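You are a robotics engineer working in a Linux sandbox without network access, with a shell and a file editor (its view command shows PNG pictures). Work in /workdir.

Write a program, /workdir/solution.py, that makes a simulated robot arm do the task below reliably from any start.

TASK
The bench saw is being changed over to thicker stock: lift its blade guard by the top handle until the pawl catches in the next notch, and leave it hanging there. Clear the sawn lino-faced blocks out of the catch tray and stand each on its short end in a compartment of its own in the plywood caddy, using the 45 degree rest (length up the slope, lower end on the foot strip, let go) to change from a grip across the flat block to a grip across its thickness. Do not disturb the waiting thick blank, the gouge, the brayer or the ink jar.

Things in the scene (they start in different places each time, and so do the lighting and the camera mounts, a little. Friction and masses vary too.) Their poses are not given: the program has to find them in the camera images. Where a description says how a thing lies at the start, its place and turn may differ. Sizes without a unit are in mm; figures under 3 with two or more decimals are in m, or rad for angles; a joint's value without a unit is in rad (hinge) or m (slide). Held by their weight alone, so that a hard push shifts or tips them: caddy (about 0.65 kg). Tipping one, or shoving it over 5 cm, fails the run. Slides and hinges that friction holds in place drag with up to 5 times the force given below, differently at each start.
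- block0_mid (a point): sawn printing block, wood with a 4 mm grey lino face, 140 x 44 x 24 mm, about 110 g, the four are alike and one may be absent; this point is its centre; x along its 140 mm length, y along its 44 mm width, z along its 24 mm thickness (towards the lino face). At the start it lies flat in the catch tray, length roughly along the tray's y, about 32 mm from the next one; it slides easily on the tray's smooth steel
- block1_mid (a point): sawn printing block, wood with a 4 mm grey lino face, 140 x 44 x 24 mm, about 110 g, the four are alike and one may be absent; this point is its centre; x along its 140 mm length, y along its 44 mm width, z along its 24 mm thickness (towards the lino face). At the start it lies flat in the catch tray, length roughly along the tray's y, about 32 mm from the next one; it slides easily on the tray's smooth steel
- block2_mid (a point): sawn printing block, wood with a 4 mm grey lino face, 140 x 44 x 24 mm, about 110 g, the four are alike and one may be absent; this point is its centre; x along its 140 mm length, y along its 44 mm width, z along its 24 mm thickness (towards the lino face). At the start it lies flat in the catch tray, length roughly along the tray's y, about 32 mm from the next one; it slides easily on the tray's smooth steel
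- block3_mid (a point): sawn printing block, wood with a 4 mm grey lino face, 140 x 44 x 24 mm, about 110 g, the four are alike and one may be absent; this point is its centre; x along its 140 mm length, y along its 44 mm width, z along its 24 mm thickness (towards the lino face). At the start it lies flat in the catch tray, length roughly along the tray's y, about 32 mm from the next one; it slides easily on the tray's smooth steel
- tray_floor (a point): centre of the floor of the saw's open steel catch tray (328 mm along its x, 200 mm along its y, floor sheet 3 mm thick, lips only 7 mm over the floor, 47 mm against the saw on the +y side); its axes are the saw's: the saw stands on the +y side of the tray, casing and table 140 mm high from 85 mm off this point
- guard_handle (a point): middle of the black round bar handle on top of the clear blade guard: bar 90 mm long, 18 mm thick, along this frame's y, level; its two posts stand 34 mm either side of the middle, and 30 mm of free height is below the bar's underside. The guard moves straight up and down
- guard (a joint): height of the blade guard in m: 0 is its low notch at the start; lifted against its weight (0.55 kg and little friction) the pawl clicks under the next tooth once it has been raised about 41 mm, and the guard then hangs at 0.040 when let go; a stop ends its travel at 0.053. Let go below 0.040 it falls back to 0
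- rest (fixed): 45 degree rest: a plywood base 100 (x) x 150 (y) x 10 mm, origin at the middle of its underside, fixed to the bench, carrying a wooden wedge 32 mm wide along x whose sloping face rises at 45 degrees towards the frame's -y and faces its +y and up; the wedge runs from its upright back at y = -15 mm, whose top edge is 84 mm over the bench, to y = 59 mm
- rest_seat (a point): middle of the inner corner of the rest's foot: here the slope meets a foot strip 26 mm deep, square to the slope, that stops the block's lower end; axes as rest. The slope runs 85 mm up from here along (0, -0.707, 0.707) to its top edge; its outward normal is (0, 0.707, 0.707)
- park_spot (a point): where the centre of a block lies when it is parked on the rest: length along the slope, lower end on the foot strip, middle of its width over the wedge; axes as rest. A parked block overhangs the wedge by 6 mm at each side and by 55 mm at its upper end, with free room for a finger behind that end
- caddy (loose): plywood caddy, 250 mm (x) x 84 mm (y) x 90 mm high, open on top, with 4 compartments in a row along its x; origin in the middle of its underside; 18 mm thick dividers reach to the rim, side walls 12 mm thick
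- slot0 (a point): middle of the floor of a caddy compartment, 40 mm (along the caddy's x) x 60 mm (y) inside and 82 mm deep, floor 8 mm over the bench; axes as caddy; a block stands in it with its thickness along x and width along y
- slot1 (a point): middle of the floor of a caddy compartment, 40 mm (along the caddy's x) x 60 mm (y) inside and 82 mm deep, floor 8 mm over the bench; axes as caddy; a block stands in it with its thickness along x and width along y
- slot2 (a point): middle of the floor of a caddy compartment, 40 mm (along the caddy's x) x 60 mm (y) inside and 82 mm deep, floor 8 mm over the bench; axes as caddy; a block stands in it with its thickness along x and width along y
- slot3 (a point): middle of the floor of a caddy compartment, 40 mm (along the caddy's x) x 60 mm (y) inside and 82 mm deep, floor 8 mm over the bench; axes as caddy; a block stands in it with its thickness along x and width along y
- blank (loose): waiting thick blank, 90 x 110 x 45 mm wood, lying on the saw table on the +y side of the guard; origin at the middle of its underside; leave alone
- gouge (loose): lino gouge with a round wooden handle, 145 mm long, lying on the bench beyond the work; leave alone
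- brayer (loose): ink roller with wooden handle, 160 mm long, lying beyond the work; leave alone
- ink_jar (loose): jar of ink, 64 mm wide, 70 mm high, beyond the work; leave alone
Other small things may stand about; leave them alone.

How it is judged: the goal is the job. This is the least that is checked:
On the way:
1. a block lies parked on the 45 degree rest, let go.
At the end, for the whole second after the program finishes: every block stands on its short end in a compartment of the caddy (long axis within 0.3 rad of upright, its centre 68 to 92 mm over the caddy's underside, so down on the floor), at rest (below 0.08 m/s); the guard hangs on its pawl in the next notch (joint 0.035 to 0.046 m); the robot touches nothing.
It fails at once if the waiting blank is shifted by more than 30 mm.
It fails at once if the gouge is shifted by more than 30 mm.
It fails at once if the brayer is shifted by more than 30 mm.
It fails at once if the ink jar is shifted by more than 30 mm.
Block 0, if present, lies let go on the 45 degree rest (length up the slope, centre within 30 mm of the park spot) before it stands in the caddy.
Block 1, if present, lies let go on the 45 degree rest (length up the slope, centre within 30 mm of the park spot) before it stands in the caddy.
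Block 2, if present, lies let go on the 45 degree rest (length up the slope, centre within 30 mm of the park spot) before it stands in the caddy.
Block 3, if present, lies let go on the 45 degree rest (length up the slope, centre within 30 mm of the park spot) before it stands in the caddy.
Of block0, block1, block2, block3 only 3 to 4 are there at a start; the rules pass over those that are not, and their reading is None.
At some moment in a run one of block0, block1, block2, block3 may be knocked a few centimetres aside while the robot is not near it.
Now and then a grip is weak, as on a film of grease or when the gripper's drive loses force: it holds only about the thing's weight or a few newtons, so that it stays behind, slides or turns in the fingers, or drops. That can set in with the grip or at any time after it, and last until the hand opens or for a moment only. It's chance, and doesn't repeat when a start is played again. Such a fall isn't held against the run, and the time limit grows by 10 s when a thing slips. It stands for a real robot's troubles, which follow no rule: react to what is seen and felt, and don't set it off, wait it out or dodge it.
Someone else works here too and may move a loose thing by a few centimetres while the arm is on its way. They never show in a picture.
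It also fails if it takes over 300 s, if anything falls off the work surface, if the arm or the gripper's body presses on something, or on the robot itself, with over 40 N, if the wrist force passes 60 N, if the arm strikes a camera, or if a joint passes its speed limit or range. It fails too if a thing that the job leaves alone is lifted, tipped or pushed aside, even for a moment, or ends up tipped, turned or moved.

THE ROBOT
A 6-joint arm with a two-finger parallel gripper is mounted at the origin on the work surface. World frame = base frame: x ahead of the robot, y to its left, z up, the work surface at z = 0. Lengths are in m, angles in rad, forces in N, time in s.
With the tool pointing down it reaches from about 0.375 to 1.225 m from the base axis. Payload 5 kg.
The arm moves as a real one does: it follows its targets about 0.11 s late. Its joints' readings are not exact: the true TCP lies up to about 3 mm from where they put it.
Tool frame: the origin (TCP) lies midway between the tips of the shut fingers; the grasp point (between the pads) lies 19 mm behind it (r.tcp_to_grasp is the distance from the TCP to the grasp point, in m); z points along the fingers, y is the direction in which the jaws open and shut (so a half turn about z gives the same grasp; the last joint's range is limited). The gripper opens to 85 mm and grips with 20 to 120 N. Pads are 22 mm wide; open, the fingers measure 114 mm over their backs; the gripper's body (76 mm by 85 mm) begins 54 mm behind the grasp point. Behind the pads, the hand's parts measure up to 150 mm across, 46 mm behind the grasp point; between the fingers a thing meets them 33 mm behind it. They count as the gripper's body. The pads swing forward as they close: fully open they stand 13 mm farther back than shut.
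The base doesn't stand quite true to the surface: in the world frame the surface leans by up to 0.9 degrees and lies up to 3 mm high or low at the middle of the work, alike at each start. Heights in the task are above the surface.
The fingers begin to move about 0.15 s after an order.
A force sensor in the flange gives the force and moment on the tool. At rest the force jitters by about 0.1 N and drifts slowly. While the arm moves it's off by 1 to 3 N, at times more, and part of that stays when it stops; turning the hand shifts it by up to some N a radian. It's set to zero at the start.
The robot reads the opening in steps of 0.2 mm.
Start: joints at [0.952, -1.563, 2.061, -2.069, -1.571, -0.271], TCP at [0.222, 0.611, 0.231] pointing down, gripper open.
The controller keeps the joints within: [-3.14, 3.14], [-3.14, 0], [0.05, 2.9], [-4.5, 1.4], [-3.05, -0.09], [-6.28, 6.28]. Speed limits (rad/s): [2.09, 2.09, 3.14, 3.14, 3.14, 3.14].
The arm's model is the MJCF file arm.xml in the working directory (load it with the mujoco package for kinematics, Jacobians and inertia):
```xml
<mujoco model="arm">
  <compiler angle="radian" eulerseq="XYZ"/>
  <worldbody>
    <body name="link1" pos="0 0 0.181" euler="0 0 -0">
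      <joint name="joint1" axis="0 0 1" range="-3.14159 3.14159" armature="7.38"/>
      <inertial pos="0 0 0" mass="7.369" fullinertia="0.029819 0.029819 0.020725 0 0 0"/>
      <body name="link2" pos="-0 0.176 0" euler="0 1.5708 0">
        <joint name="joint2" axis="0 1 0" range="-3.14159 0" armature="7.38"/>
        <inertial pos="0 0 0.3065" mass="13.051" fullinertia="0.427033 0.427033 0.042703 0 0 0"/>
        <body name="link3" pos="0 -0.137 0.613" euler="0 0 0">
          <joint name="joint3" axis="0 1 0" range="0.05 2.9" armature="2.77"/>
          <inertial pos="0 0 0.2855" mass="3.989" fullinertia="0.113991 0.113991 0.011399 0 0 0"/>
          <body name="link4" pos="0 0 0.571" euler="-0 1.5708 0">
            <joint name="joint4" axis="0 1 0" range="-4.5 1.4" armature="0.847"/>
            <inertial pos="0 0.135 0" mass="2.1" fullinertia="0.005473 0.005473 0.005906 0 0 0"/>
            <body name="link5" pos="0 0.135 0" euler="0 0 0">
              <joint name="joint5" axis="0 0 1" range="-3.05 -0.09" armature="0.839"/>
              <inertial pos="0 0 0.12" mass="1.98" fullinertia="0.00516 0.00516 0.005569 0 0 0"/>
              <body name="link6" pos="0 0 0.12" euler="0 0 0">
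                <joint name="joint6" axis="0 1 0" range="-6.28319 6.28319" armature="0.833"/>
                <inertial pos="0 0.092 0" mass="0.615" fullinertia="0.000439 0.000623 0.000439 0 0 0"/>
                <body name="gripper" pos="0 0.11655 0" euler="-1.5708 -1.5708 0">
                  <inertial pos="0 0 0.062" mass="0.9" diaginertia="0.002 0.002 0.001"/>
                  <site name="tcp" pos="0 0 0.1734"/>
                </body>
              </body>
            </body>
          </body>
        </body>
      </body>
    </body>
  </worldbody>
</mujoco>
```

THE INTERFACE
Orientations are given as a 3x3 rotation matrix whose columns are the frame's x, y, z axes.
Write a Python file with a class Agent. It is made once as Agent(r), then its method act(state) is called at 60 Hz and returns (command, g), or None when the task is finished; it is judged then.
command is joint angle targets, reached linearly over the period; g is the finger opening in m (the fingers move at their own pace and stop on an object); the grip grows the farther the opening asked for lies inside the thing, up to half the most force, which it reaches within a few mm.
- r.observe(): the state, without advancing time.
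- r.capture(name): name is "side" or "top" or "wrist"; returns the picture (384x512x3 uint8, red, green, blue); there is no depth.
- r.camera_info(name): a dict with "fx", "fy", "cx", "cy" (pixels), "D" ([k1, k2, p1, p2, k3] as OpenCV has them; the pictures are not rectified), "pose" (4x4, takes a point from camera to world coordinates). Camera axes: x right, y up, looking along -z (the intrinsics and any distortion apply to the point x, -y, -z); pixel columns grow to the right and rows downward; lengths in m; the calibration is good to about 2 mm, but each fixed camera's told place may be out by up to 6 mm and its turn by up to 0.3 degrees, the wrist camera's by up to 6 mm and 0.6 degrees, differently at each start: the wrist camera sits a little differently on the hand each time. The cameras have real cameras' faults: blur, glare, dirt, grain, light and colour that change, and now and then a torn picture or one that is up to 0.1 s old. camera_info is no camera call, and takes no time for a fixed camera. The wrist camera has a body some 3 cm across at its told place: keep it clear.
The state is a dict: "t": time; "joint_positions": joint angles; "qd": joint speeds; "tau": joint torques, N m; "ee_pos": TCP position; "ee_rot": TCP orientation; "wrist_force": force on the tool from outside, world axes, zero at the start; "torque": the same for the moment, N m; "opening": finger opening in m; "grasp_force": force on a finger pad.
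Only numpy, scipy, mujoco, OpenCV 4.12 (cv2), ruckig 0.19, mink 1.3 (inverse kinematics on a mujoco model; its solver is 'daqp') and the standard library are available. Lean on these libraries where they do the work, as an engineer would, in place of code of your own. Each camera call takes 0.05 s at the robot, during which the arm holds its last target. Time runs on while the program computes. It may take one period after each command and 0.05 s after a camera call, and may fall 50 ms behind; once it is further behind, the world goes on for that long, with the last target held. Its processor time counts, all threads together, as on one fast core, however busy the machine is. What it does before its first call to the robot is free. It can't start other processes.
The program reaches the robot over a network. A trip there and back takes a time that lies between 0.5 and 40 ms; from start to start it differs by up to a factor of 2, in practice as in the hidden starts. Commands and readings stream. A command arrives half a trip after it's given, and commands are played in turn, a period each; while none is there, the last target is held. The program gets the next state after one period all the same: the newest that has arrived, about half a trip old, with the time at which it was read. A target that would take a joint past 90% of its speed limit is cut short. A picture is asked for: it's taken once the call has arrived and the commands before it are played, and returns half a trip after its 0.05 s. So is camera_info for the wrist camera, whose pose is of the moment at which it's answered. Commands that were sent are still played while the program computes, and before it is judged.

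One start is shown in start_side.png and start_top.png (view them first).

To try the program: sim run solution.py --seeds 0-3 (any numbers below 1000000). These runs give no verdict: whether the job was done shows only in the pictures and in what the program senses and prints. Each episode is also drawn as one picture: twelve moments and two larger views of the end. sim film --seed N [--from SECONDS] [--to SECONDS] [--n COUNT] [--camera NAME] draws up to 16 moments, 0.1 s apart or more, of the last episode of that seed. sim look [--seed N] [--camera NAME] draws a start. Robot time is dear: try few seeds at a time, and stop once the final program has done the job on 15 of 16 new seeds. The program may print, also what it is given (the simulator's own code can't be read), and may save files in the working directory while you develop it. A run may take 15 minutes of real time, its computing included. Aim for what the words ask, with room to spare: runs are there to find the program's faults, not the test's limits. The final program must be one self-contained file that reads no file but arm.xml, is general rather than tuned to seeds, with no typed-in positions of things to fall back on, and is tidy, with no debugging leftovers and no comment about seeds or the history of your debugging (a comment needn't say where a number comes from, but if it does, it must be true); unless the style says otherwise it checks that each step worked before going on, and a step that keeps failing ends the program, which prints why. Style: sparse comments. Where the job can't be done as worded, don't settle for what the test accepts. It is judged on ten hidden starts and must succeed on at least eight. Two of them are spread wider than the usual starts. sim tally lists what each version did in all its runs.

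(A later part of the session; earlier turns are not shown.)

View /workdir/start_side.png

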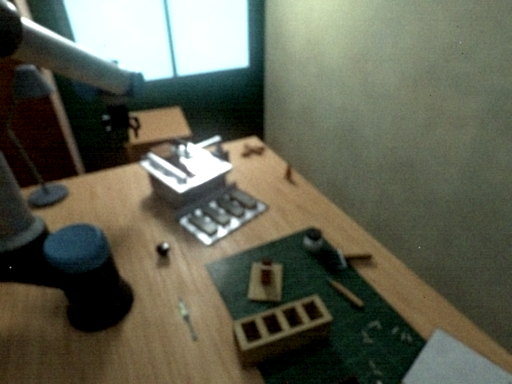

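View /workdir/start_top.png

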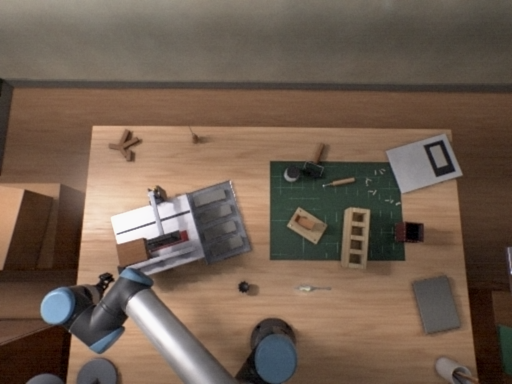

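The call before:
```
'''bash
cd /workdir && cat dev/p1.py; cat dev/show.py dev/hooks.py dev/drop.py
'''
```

```text
"""Raise the saw's guard, then move each block from the tray, by way of the rest, into the caddy.

Things are found by matching edge models to the pictures. A MuJoCo copy of the scene says which
edges a camera can see and which moves are clear.
"""
import contextlib
import functools
import itertools
from typing import NamedTuple

import cv2
import mink
import mujoco
import numpy as np
from ruckig import InputParameter, Ruckig, Trajectory
from scipy.interpolate import BPoly, CubicSpline
from scipy.optimize import least_squares
from scipy.spatial.transform import Rotation

cv2.setNumThreads(1)
inv, norm = np.linalg.inv, np.linalg.norm
MM = 1e-3
DT = 1 / 60
X, Y, Z = np.eye(3)
OPEN = 0.085
WORK_CENTRE, WORK_REACH = (0.6, 0, 0), (0.32, 0.62)    # the part of the bench that is searched


# ---------------------------------------------------------------- frames

def frame(p=(0, 0, 0), R=np.eye(3)):
    T = np.eye(4)
    T[:3, :3], T[:3, 3] = R, p
    return T


def shift(x=0.0, y=0.0, z=0.0):
    return frame((x, y, z))


def turn(axis, angle):
    return frame(R=cv2.Rodrigues(axis * angle)[0])


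def nudge(v):
    return frame(v[:3], cv2.Rodrigues(np.asarray(v[3:], float))[0])


def aimed(p, z, x):
    """Frame at p with the given z axis and its x axis as near to x as can be."""
    z = z / norm(z)
    x = x - z * (x @ z)
    x = x / norm(x)
    return frame(p, np.c_[x, np.cross(z, x), z])


def apply(T, points):
    return np.asarray(points) @ T[:3, :3].T + T[:3, 3]


def rotvec(A, B):
    return Rotation.from_matrix(A[:3, :3].T @ B[:3, :3]).as_rotvec()


def blend(A, B, u):
    return frame(A[:3, 3] + u * (B[:3, 3] - A[:3, 3]), A[:3, :3] @ cv2.Rodrigues(u * rotvec(A, B))[0])


def quat(T):
    q = np.zeros(4)
    mujoco.mju_mat2Quat(q, T[:3, :3].flatten())
    return q


# ---------------------------------------------------------------- shapes (mm, in each thing's own frame)

def loop(*corners):
    return list(zip(corners, corners[1:] + corners[:1]))


def rect(x0, x1, y0, y1, z):
    return loop((x0, y0, z), (x1, y0, z), (x1, y1, z), (x0, y1, z))


def cage(x0, x1, y0, y1, z0, z1):
    posts = [((x, y, z0), (x, y, z1)) for x in (x0, x1) for y in (y0, y1)]
    return rect(x0, x1, y0, y1, z0) + rect(x0, x1, y0, y1, z1) + posts


def box(x0, x1, y0, y1, z0, z1):
    return list(itertools.product((x0, x1), (y0, y1), (z0, z1)))


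def prism(half_width, *outline):
    return [(x, y, z) for x in (-half_width, half_width) for y, z in outline]


class Shape:
    """Convex solids, and points sampled along the edges that show in a picture."""

    def __init__(self, solids, edges, step=8.0):
        self.solids = [np.array(s, float) * MM for s in solids]
        points, along, index = [], [], []
        for i, (a, b) in enumerate(np.array(edges, float)):
            n = max(2, round(norm(b - a) / step))
            points += [a + (b - a) * (k + 1) / (n + 1) for k in range(n)]
            along += [(b - a) / norm(b - a)] * n
            index += [i] * n
        self.points, self.along, self.index = np.array(points) * MM, np.array(along), np.array(index)


SLOT_X = (-87, -29, 29, 87)
WEDGE = (-15, 10), (-15, 84), (59, 10)
FOOT = (45.1, 23.9), (63.5, 42.3), (69.2, 36.6), (50.8, 18.2)

BLOCK_HALF = np.array([70, 22, 12]) * MM
BLOCK = Shape([box(-70, 70, -22, 22, -12, 12)], cage(-70, 70, -22, 22, -12, 12), 5)
BLOCK_FACES = np.array([    # points on the faces, and their normals
    (np.where(axis, axis, inset) * BLOCK_HALF, axis) for axis in (X, Y, Z, -X, -Y, -Z)
    for inset in itertools.product(np.linspace(-0.9, 0.9, 9), (-0.6, 0, 0.6), (-0.3, 0.3))]).swapaxes(0, 1)
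CADDY_RIM = rect(-125, 125, -42, 42, 90) + [e for x in SLOT_X for e in rect(x - 20, x + 20, -30, 30, 90)]
CADDY = Shape(
    [box(-125, 125, -42, 42, 0, 8), box(-125, 125, -42, -30, 0, 90), box(-125, 125, 30, 42, 0, 90)]
    + [box(x - 9, x + 9, -30, 30, 0, 90) for x in (-116, -58, 0, 58, 116)],
    cage(-125, 125, -42, 42, 0, 90) + CADDY_RIM[4:])
REST = Shape(
    [box(-50, 50, -75, 75, 0, 10), prism(16, *WEDGE), prism(16, *FOOT)],
    rect(-50, 50, -75, 75, 10) + rect(-50, 50, -75, 75, 0)
    + [e for x in (-16, 16) for e in loop(*[(x, *p) for p in WEDGE]) + loop(*[(x, *p) for p in FOOT])]
    + [((-16, *p), (16, *p)) for p in WEDGE[:2] + FOOT[:3]], 5)
# The sizes of the saw and its guard that the task leaves out were measured in wrist pictures.
SAW = Shape(
    [box(-165, 165, -101, -98, 0, 10), box(-165, 165, 98, 101, 0, 50),
     box(-165, -162, -101, 101, 0, 10), box(162, 165, -101, 101, 0, 10),
     box(-120, 120, 101, 395, 0, 130), box(-135, 135, 85, 405, 128, 140),
     box(135, 185, 178, 232, 0, 215), box(-102, -80, 108, 425, 140, 165), box(-82, 12, 285, 405, 140, 185)],
    rect(-164, 164, -101, 101, 10) + rect(-134, 134, 85, 405, 140) + rect(55, 65, 90, 400, 140)
    + rect(-52, -10, 125, 285, 140), 12)
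GUARD = Shape(
    [box(-19, 19, -65, 65, -44, -39), box(-9, 9, -45, 45, -9, 9), box(-5, 5, -39, -29, -39, 0),
     box(-5, 5, 29, 39, -39, 0), box(19, 205, -9, 9, -52, -36)],
    cage(-19.5, 19.5, -66, 66, -45, -39), 5)
TRAY_FLOOR = np.array(list(itertools.product(range(-150, 151, 15), range(-80, 81, 20), [3]))) * MM
CAMERA_BODY = Shape([box(-60, 60, -60, 60, -60, 60)], [])
HANDLE = shift(-0.030, 0.204, 0.266)
NOTCH = 0.040

# Outlines as they show from above, for the coarse search
CADDY_TOP = Shape([], CADDY_RIM)
REST_TOP = Shape([], rect(-50, 50, -75, 75, 10) + [e for a, b in ((WEDGE[1], FOOT[0]), FOOT[:2])
                                                   for e in loop((-16, *a), (16, *a), (16, *b), (-16, *b))])
BLOCK_TOP = Shape([], rect(-70, 70, -22, 22, 12))
BLOCK_SIDE = Shape([], loop((-70, 22, -12), (70, 22, -12), (70, 22, 12), (-70, 22, 12)))
BLOCK_END = Shape([], loop((70, -22, -12), (70, 22, -12), (70, 22, 12), (70, -22, 12)), 5)

# The rest's inner corner: x runs up the slope, z along its normal
SEAT = aimed(np.array([0, *FOOT[0]]) * MM, Y + Z, Z - Y)
ON_SIDE = turn(X, np.pi / 2)
UPRIGHT = aimed((0, 0, 0), X, Z)


def tip_z(opening):
    """Where the finger tips are along the tool's z: they swing back as the hand opens."""
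    return np.sqrt(0.0575 ** 2 - (opening / 2 - 0.0057) ** 2) - 0.0572


def pads(opening):
    w, z = opening / 2 / MM, tip_z(opening) / MM
    edges = []
    for s in (-1, 1):
        edges += [((-8, s * w, z), (8, s * w, z)), ((10.5, s * (w + 6.6), z - 3), (10.5, s * (w + 6.6), z - 14)),
                  ((-11, s * w, z - 4), (-11, s * w, z - 25))]
    return Shape([], edges, 2)


class Thing:
    """A shape at a pose: in the world, or in the tool's frame when it is in the hand."""

    def __init__(self, shape, pose=None, in_hand=False):
        self.shape, self.pose, self.in_hand = shape, pose, in_hand


# ---------------------------------------------------------------- scene

class Scene:
    """Kinematics, clearances and lines of sight."""
    LINKS = {"link1": (0.1, (0, 0, -0.18, 0, 0, 0)),
             "link2": (0.075, (0, 0, 0, 0, 0, 0.613)), "link3": (0.055, (0, 0, 0, 0, 0, 0.571)),
             "link4": (0.05, (0, 0, 0, 0, 0.135, 0)), "link5": (0.05, (0, 0, -0.02, 0, 0, 0.12)),
             "link6": (0.048, (0, -0.02, 0, 0, 0.1, 0))}
    # centre and half size of the parts of a finger, from the inner edge of its tip
    FINGER = [((0, 4, -19), (11, 4, 19)), ((0, 7.5, -30), (12, 7.5, 14)), ((0, 16, -72), (20, 17, 33))]
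    TCP = 0.1734
    FAR = shift(z=-9.0)

    def __init__(self, things):
        self.things = things
        spec = mujoco.MjSpec.from_file("arm.xml")
        kind = mujoco.mjtGeom
        robot = dict(contype=1, conaffinity=0, margin=0.05)
        world = dict(contype=0, conaffinity=1)
        spec.worldbody.add_geom(type=kind.mjGEOM_PLANE, size=[2, 2, 1], pos=[0, 0, -0.015], **world)
        for name, (radius, ends) in self.LINKS.items():
            spec.body(name).add_geom(type=kind.mjGEOM_CAPSULE, size=[radius, 0, 0], fromto=ends, group=1,
                                     **(world if name in ("link1", "link2") else robot))
        hand = spec.body("gripper")
        hand.add_geom(type=kind.mjGEOM_BOX, size=[0.038, 0.043, 0.05], pos=[0, 0, 0.05], group=1, **robot)
        hand.add_geom(type=kind.mjGEOM_BOX, size=[0.02, 0.043, 0.05], pos=[0, 0, 0.045], **robot)
        hand.add_geom(name="camera", type=kind.mjGEOM_SPHERE, size=[0.026, 0, 0], group=1, **robot)
        hand.add_geom(name="held", type=kind.mjGEOM_BOX, size=BLOCK_HALF, **robot)
        for side, (i, (_, half)) in itertools.product((-1, 1), enumerate(self.FINGER)):
            hand.add_geom(name=f"finger{side}{i}", type=kind.mjGEOM_BOX, size=np.array(half) * MM, **robot)
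        for i, thing in enumerate(things):
            body = spec.worldbody.add_body(name=f"thing{i}", mocap=True)
            for k, solid in enumerate(thing.shape.solids):
                spec.add_mesh(name=f"solid{i}_{k}", uservert=solid.ravel())
                body.add_geom(type=kind.mjGEOM_MESH, meshname=f"solid{i}_{k}", **world)
        self.model = spec.compile()
        self.model.opt.disableflags |= mujoco.mjtDisableBit.mjDSBL_MIDPHASE
        self.model.geom_sameframe[:] = 0
        self.data = mujoco.MjData(self.model)
        self.arm = mink.Configuration(mujoco.MjModel.from_xml_path("arm.xml"))
        self.task = mink.FrameTask("tcp", "site", position_cost=1.0, orientation_cost=0.5)
        self.limits = [mink.ConfigurationLimit(self.arm.model)]
        self.mount = np.eye(4)
        self.bench = np.eye(4)

    def fk(self, q):
        self.arm.update(q)
        return self.arm.get_transform_frame_to_world("tcp", "site").as_matrix()

    def ik(self, T, q):
        """Joint angles near q that put the tool at T, or None."""
        self.arm.update(q)
        self.task.set_target(mink.SE3.from_matrix(T))
        for _ in range(25):
            step = mink.solve_ik(self.arm, [self.task], 1.0, "daqp", 1e-6, limits=self.limits)
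            self.arm.integrate_inplace(step / max(1.0, 2 * norm(step)), 1.0)
            if norm(step) < 3e-3:
                return self.arm.q.copy() if norm(self.task.compute_error(self.arm)) < 1e-3 else None
        return None

    def arrange(self, opening, without=()):
        m, d = self.model, self.data
        to_hand = shift(z=self.TCP)
        held = self.FAR
        for i, thing in enumerate(self.things):
            T = self.FAR if thing.pose is None or thing in without else thing.pose
            if thing.in_hand:
                held, T = T, self.FAR
            d.mocap_pos[i], d.mocap_quat[i] = T[:3, 3], quat(T)
        m.geom("held").pos, m.geom("held").quat = (to_hand @ held)[:3, 3], quat(held)
        m.geom("camera").pos = (to_hand @ self.mount)[:3, 3]
        for side, (i, (centre, _)) in itertools.product((-1, 1), enumerate(self.FINGER)):
            m.geom(f"finger{side}{i}").pos = (0, side * (opening / 2 + centre[1] * MM),
                                              self.TCP + tip_z(opening) + centre[2] * MM)

    def pose_arm(self, q):
        self.data.qpos[:] = q
        mujoco.mj_kinematics(self.model, self.data)

    def clearance(self, q):
        self.pose_arm(q)
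        mujoco.mj_collision(self.model, self.data)
        return self.data.contact.dist.min(initial=0.05)

    def gap_to(self, block):
        """Distance from a block to the nearest other thing or the bench; negative where they intersect."""
        m, d = self.model, self.data
        self.arrange(OPEN)
        self.pose_arm(d.qpos)
        own = m.body(f"thing{self.things.index(block)}")
        others = np.flatnonzero((m.body_mocapid[m.geom_bodyid] >= 0) & (m.geom_bodyid != own.id))
        height = apply(inv(self.bench) @ block.pose, BLOCK.solids[0])[:, 2].min()
        return min(height, *(mujoco.mj_geomDistance(m, d, own.geomadr[0], g, 0.02, None) for g in others))

    def in_sight(self, eye, points):
        rays = points - eye
        reach = norm(rays, axis=1)
        hit, distance = np.zeros(len(rays), np.int32), np.zeros(len(rays))
        mujoco.mj_multiRay(self.model, self.data, eye, (rays / reach[:, None]).ravel(),
                           np.array([1, 0, 0, 0, 0, 0], np.uint8), True, -1, hit, distance, None, len(rays), 3.0)
        return (hit < 0) | (distance > reach - 0.002)


# ---------------------------------------------------------------- vision

def sample(image, uv):
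    flat = uv.reshape(len(uv), -1, 2).astype(np.float32)
    out = cv2.remap(image, flat, None, cv2.INTER_LINEAR, borderMode=cv2.BORDER_REPLICATE)
    return out.reshape(*uv.shape[:-1], -1)


class View:
    """A rectified picture. Wrist pictures carry the arm's state, the others their camera's pose."""
    FLIP = np.diag([1.0, -1, -1, 1])

    def __init__(self, pictures, info, state=None):
        self.K = np.array([[info["fx"], 0, info["cx"]], [0, info["fy"], info["cy"]], [0, 0, 1]])
        self.rgb = cv2.undistort(np.median(pictures, axis=0).astype(np.float32) / 255, self.K, np.array(info["D"]))
        self.lab = cv2.GaussianBlur(cv2.cvtColor(self.rgb, cv2.COLOR_RGB2Lab), (0, 0), 0.6) * np.float32([1, 2, 2])
        self.rough = np.sqrt(sum(cv2.Sobel(self.lab, -1, *d, scale=0.25) ** 2 for d in ((1, 0), (0, 1))).sum(2))
        self.told = np.array(info["pose"]) @ self.FLIP
        self.state = state
        self.tool = frame(state["ee_pos"], state["ee_rot"]) if state else None

    def camera(self, mount):
        return self.tool @ mount if self.state else self.told

    def project(self, points):
        h = points @ self.K.T
        return h[:, :2] / np.maximum(h[:, 2:], 1e-3)

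    def covers(self, uv, border):
        return np.all((uv > border) & (uv < np.array(self.lab.shape[1::-1]) - 1 - border), axis=-1)


class Vision:
    def __init__(self, scene):
        self.scene = scene
        self.white = np.ones(3)

    def seen_from(self, view, thing, pose=None, mount=None):
        """The thing's pose in the camera's frame."""
        pose = thing.pose if pose is None else pose
        mount = self.scene.mount if mount is None else mount
        return inv(mount if thing.in_hand else view.camera(mount)) @ pose

    def unhidden(self, view, points):
        scene = self.scene
        scene.arrange(view.state["opening"] if view.state else OPEN)
        scene.pose_arm(view.state["joint_positions"] if view.state else np.zeros(6))
        camera = view.camera(scene.mount)
        return scene.in_sight(camera[:3, 3].copy(), apply(camera, points))

    def profiles(self, view, thing, radius):
        """Colour contrast across each visible edge point, at half-pixel offsets up to the radius."""
        T = self.seen_from(view, thing)
        points = apply(T, thing.shape.points)
        uv = view.project(points)
        along = view.project(points + MM * thing.shape.along @ T[:3, :3].T) - uv
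        length = norm(along, axis=1)
        keep = view.covers(uv, 4) & (length > 0.25 * MM * view.K[0, 0] / norm(points, axis=1))
        if keep.any() and thing.shape.solids:
            keep[keep] = self.unhidden(view, points[keep])
        if keep.sum() < 4:
< truncated lines 347-356 >
...0)
        return np.flatnonzero(keep), uv, across, offsets[2:-2], grain, contrast

    def match(self, view, thing, radius):
        """For each visible edge point, the line in the picture on which it belongs, and a weight."""
        found = self.profiles(view, thing, radius + 1)
        if found is None:
            return None
        which, uv, across, offsets, _, c = found
        left, mid, right = c[:, :-2], c[:, 1:-1], c[:, 2:]
        merit = mid / (mid + 8) * np.exp(-0.5 * (offsets[1:-1] / (0.7 * radius)) ** 2)
        merit *= (mid >= left) & (mid > right)
        k = merit.argmax(1)
        left, mid, right, merit = (a[np.arange(len(k)), k] for a in (left, mid, right, merit))
        offset = offsets[1:-1][k] + 0.25 * np.clip((right - left) / (np.abs(2 * mid - left - right) + 1e-6), -1, 1)
        weight = (merit > 0) * mid / (mid + 8)
        return thing.shape.points[which], across, np.sum(across * uv, axis=1) + offset, weight

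    def edges_of(self, view, things):
        """Where the things' visible edges lie in the picture, and their normals."""
        found = [self.profiles(view, thing, 1) for thing in things]
        return np.vstack([np.zeros((1, 4))] + [np.c_[f[1], f[2]] for f in found if f is not None])

    def support(self, views, thing, claimed=None):
        """Geometric mean, over the thing's visible edges, of how well each shows; claimed edges count for little."""
        index = thing.shape.index
        shown, count = np.zeros((2, index.max() + 1))
        for view in views:
            found = self.profiles(view, thing, 4)
            if found is None:
                continue
            which, uv, across, _, grain, c = found
            near = c[:, 6:-6].max(1)
            hit = near ** 2 / (near ** 2 + (grain + 0.6 * c[:, [0, -1]].min(1) + 0.15 * c.max(1)) ** 2)
            if claimed:
                apart = uv[:, None] - claimed[view][:, :2]
                same = ((np.abs(np.sum(apart * across[:, None], axis=2)) < 2) & (norm(apart, axis=2) < 7)
                        & (np.abs(across @ claimed[view][:, 2:].T) > 0.98))
                hit[same.any(1)] *= 0.4
            shown += np.bincount(index[which], hit, len(shown))
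            count += np.bincount(index[which], minlength=len(count))
        if count.sum() < 20:
            return 0.0
        return float(np.exp(np.average(np.log(0.02 + shown / np.maximum(count, 1)), weights=count ** 0.75)))

    def balance(self, views, thing, grey_points):
        """Take the colour of the light from points of a thing that are grey."""
        rgb = np.vstack([sample(view.rgb, view.project(apply(self.seen_from(view, thing), grey_points)))
                         for view in views])
        rgb = rgb[rgb.max(1) < 0.95] + 1e-3
        if len(rgb) > 20:
            self.white = np.median(rgb / rgb.mean(1, keepdims=True), axis=0)

    def likeness(self, views, block):
        """How far a block's visible faces are plain, with wooden sides and a wooden or grey broad face."""
        points, normals = BLOCK_FACES
        good, area = np.full(2, 1.0), np.full(2, 2.0)
        for view in views:
            T = self.seen_from(view, block)
            at = apply(T, points)
            uv = view.project(at)
            facing = -np.sum(normals @ T[:3, :3].T * at, axis=1) / norm(at, axis=1) - 0.2
            keep = view.covers(uv, 4) & (facing > 0)
            if keep.any():
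                keep[keep] = self.unhidden(view, at[keep])
            if not keep.any():
                continue
            rgb = sample(view.rgb, uv[keep])
            red, green, blue = (rgb / np.where(rgb.max(1, keepdims=True) > 0.97, 1, self.white)).T
            total = red + green + blue + 1e-3
            natural = (red > green - 0.025 * total) & (red < green + 0.16 * total)
            wooden = (red - blue) / total > np.interp(total, (2.0, 2.85), (0.07, 0.01))
            plain = 1 / (1 + (sample(view.rough, uv[keep])[:, 0] / 10) ** 4)
            broad = normals[keep, 2] != 0
            good += np.bincount(broad, facing[keep] * natural * np.where(broad, plain, wooden * (1 + plain) / 2), 2)
            area += np.bincount(broad, facing[keep], 2)
        return float(np.prod(good / area))

    def solve(self, seen, sigma, unpack, radii):
        """Fit parameters of the given spread to things in their views; unpack gives the poses and the mount."""
        things, x = list(seen), np.zeros(len(sigma))
        for radius in radii:
            matches = [(view, i, m) for i, thing in enumerate(things) for view in seen[thing]
                       if (m := self.match(view, thing, radius)) is not None]
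            scale = max(0.6, radius / 4)

            def residuals(x):
                poses, mount = unpack(x * sigma)
                out = [x]
                for view, i, (points, across, target, weight) in matches:
                    uv = view.project(apply(self.seen_from(view, things[i], poses[i], mount), points))
                    e = np.sum(uv * across, axis=1) - target
                    out.append(0.5 * weight * e / (1 + (e / scale) ** 2) ** 0.35)
                return np.concatenate(out)

            x = least_squares(residuals, x, method="trf", max_nfev=4).x
            poses, self.scene.mount = unpack(x * sigma)
            for thing, pose in zip(things, poses):
                thing.pose = pose

    def fit(self, views, thing, sigma, radii=(6, 4, 2.5, 2)):
        """Refine a pose. sigma: how far it may move along and turn about each of its own axes."""
        start, mount = thing.pose, self.scene.mount
        free = np.flatnonzero(sigma)
        self.solve({thing: views}, np.array(sigma)[free],
                   lambda v: ([start @ nudge(np.eye(6)[:, free] @ v)], mount), radii)
        return self.support(views, thing)

    def calibrate(self, seen):
        """Fit the wrist camera's mount and the bench's plane together with the things that stand on it."""
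        scene = self.scene
        bench, mount = scene.bench, scene.mount
        places = [inv(bench) @ thing.pose for thing in seen]
        places = [shift(z=-place[2, 3]) @ place for place in places]
        views = sum(seen.values(), [])
        fingers = Thing(pads(views[0].state["opening"]), np.eye(4), in_hand=True)

        def unpack(v):
            scene.bench = bench @ shift(0.6) @ nudge([0, 0, *v[6:9], 0]) @ shift(-0.6)
            poses = [scene.bench @ place @ nudge([x, y, 0, 0, 0, yaw])
                     for place, (x, y, yaw) in zip(places, v[9:].reshape(-1, 3))]
            return poses + [np.eye(4)], mount @ nudge(v[:6])

        sigma = np.r_[[0.004] * 3, [0.007] * 3, 0.003, 0.01, 0.01, [0.02, 0.02, 0.1] * len(seen)]
        self.solve({**seen, fingers: views}, sigma, unpack, (14, 9, 6, 4, 2.5, 2))

    def edge_field(self, view, corner, size, cell):
        """Edge directions (as doubled angles) on a grid in the x-y plane of the frame at its corner."""
        T = inv(view.camera(self.scene.mount)) @ corner
        H = view.K @ np.c_[T[:3, :2] * cell, T[:3, 3]]
        flags = cv2.INTER_LINEAR | cv2.WARP_INVERSE_MAP
        centre = apply(T, [size[0] * cell / 2, size[1] * cell / 2, 0])
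        blur = max(0.3, 0.5 * cell * view.K[0, 0] / norm(centre))
        flat = cv2.warpPerspective(cv2.GaussianBlur(view.lab, (0, 0), blur), H, size, flags=flags)
        mask = np.zeros(view.lab.shape[:2], np.float32)
        mask[4:300 if view.state else -4, 4:-4] = 1
        mask = cv2.erode(cv2.warpPerspective(mask, H, size, flags=flags), None)
        gx, gy = (cv2.Sobel(flat, -1, *d, scale=0.25) for d in ((1, 0), (0, 1)))
        energy = (gx * gx + gy * gy).sum(2)
        field = np.dstack([(gy * gy - gx * gx).sum(2), -2 * (gx * gy).sum(2)])
        field *= (mask / (0.5 * energy + 0.5 * cv2.GaussianBlur(energy, (0, 0), 1.5) + 4.0 ** 2))[..., None]
        return cv2.GaussianBlur(field, (0, 0), 0.6)

    def search(self, views, patterns, centre, reach, cell, count):
        """The best poses near the centre for each pattern: an outline and the ways it may lie on the bench."""
        bench = self.scene.bench
        half = int(max(norm(outline.points, axis=1).max() for outline, _ in patterns) / cell) + 2
        steps = (np.array(reach) / cell).astype(int) * np.ones(2, int)
        origin = bench @ shift(*(apply(inv(bench), centre)[:2] - steps * cell))
        size = tuple(int(n) for n in 2 * (steps + half) + 1)
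        cols, rows = 2 * steps + 1

        @functools.cache
        def field(z):
            corner = origin @ shift(-half * cell, -half * cell, z * cell)
            return sum(self.edge_field(view, corner, size, cell) for view in views)

        def score(outline, lie):
            cells = np.rint(apply(lie, outline.points) / cell).astype(int) + (half, half, 0)
            along = outline.along @ lie[:3, :3].T
            angles = (2 * np.arctan2(along[:, 1], along[:, 0]) % (2 * np.pi)).round(2)
            out = 0
            for angle in np.unique(angles):
                total = np.zeros((rows, cols, 2), np.float32)
                for u, v, z in cells[angles == angle].tolist():
                    total += field(z)[v:v + rows, u:u + cols]
                out = out + cv2.transform(total, np.array([[np.cos(angle), np.sin(angle)]]))
            return out

        found = []
        for outline, lies in patterns:
            scores = np.array([score(outline, lie) for lie in lies])
            best = scores.max(0)
            for _ in range(count):
                u, v = cv2.minMaxLoc(best)[3]
                found.append(origin @ shift(u * cell, v * cell) @ lies[scores[:, v, u].argmax()])
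                cv2.circle(best, (u, v), int(0.015 / cell), -1.0, -1)
        return found
from util import *
sys.path.insert(0,'.')
from solution import *
def load(f):
    F=open(f,'rb');items=[]
    try:
        while True: items.append(pickle.load(F))
    except Exception: pass
    L=items[0] if 'run_' in f else dict(views=[i for i in items if isinstance(i,dict)],trace=items[-1])
    A=Agent.__new__(Agent)
    A.saw,A.guard,A.rest,A.caddy=Thing(SAW),Thing(GUARD),Thing(REST),Thing(CADDY);A.blocks=[Block() for _ in range(4)]
    A.scene=Scene([A.saw,A.guard,A.rest,A.caddy]+A.blocks);A.vision=Vision(A.scene);A.say=print;A.fallen=fallen_patterns()
    def at(i):
        v=L['views'][i]
        for t,(p,h) in zip(A.scene.things,v['things']): t.pose,t.in_hand=p,h
        for b,k in zip(A.blocks,v.get('slots',[None]*4)): b.slot=k
        A.scene.mount,A.scene.bench=v['mount'],v['bench']
        return View([v['im'] if v['im'].ndim==3 else cv2.imdecode(v['im'],1)],v['ci'],v['st'])
    return L,A,at
def plot(L,t0,t1,f='m2.png'):
    T=L['trace'];T=T[(T[:,0]>t0)&(T[:,0]<t1)];im=np.full((900,1600,3),255,'u1')
    x=(T[:,0]-t0)/(t1-t0)*1600
    def ln(y,c): cv2.polylines(im,[np.c_[x,y].astype('i4')],False,c,1)
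    for k,c in enumerate([(0,0,255),(0,160,0),(255,0,0)]): ln(250-10*(T[:,4+k]-T[0,4+k]),c)
    for v in range(-20,21,5): cv2.putText(im,str(v),(0,250-10*v),0,.4,(0,0,0))
    ln(890-T[:,3]*1000,(0,0,0));ln(890-T[:,7]*4000,(0,0,255));ln(890-T[:,8]*4,(255,0,0));ln(890-T[:,9]*4000,(0,200,200))
    for t in range(int(t0)+1,int(t1)+1): xx=int((t-t0)/(t1-t0)*1600);cv2.line(im,(xx,0),(xx,900),(220,220,220));cv2.putText(im,str(t),(xx,15),0,.4,(0,0,0))
    cv2.imwrite(f,im)
if __name__=='__main__':
    L,A,at=load(sys.argv[1])
    idx=eval(sys.argv[2]);k=float(sys.argv[3]) if len(sys.argv)>3 else 1
    ims=[]
    for i in idx:
        im=draw(A.vision,at(i),A.scene.things,k);cv2.putText(im,str(i),(5,20),0,.7,(0,0,255),2);ims.append(im)
    mont(ims,nc=int(4/k))
    if len(sys.argv)>4: plot(L,*eval(sys.argv[4]))


import pickle, copy, traceback, time as _time, os
np.set_printoptions(precision=4, suppress=True, linewidth=200)
_LOG = dict(views=[], trace=[], says=[])
_vi = View.__init__
def _vinit(self, pictures, info, state=None):
    _vi(self, pictures, info, state)
    self.n = len(_LOG['views'])
    _LOG['views'].append(dict(im=cv2.imencode('.png', np.median(pictures, axis=0).astype('u1'), [cv2.IMWRITE_PNG_COMPRESSION, 1])[1], ci=info, st=state, things=None))
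    P = np.array(pictures, float).mean(3); P = P / P.mean((1, 2), keepdims=True); d = np.abs(P - np.median(P, 0)).mean((0, 2)); d = d.max() / np.median(d)
    if d > 3 and state is not None: print('  tear?', self.n, round(d, 3)); [cv2.imwrite(f'{_N}_tear{self.n}_{i}.png', p[..., ::-1]) for i, p in enumerate(pictures)]
View.__init__ = _vinit
_N = f'data/r_{int(_time.time())%10**6}_{os.urandom(2).hex()}.pkl'; _F = open(_N, 'wb'); print(_N)
_A = Agent
class Agent(_A):
    def act(self, st):
        try:
            out = _A.act(self, st)
        except Exception:
            traceback.print_exc(); print(traceback.format_exc()); out = None
        _new = []
        for v in _LOG['views'][::-1]:
            if v['things'] is not None: break
            v['things'] = [(t.pose, t.in_hand) for t in self.scene.things[:8]]; v['mount'] = self.scene.mount; v['bench'] = self.scene.bench; v['slots'] = [b.slot for b in self.blocks]
            _new.append(v)
        for v in _new[::-1]:
            pickle.dump(v, _F); _F.flush()
        _LOG['trace'].append(np.r_[st['t'], st['ee_pos'], st['wrist_force'], st['opening'], st['grasp_force'], self.robot.g, self.robot.q, st['joint_positions']])
        if out is None:
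            _LOG['trace'] = np.array(_LOG['trace'])
            print('bench', self.scene.bench[2], 'z@.6', apply(self.scene.bench, [.6, 0, 0])[2])
            pickle.dump(_LOG['trace'], _F); _F.flush()
        return out
    def say(self, text):
        _A.say(self, f"[{len(_LOG['views'])-1}] {text}")
_B = Agent
class Agent(_B):
    """Dev only: lets go of the block at a random moment of some carries."""
    _rng = np.random.default_rng(); _due = None; _held = False; _n = 0; _open = 0
    def act(self, st):
        out = _B.act(self, st)
        if out is None: return None
        held = any(b.in_hand for b in self.blocks)
        if held and not self._held:
            self._due = st['t'] + self._rng.uniform(0.6, 2.6) if self._rng.random() < PDROP else None
        self._held = held
        if held and self._due and st['t'] > self._due:
            self._due = None; self._open = 20; self._w = st['opening'] + 0.006; print(f"   FORCED DROP {st['t']:.1f}", st['ee_pos'])
        if st['t'] > TMAX:
            pickle.dump(np.array(_LOG['trace']), _F); _F.flush(); return None
        if self._open:
            self._open -= 1
            return out[0], self._w
        return out
    def raise_guard(self):
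        yield
PDROP = 0.55; TMAX = 150
del Agent.raise_guard
_C = Agent
class Agent(_C):
    _g = 1; _t = None
    def act(self, st):
        if self._g and self.robot.width and self.robot.width < 0.02:
            self._t = self._t or st['t']
            if st['t'] > self._t + 0.9:
                self._g = 0; self._open = 25; self._w = 0.035; print('   FORCED GUARD SLIP', st['t'])
        return _C.act(self, st)
PDROP = 0.3; TMAX = 290
```

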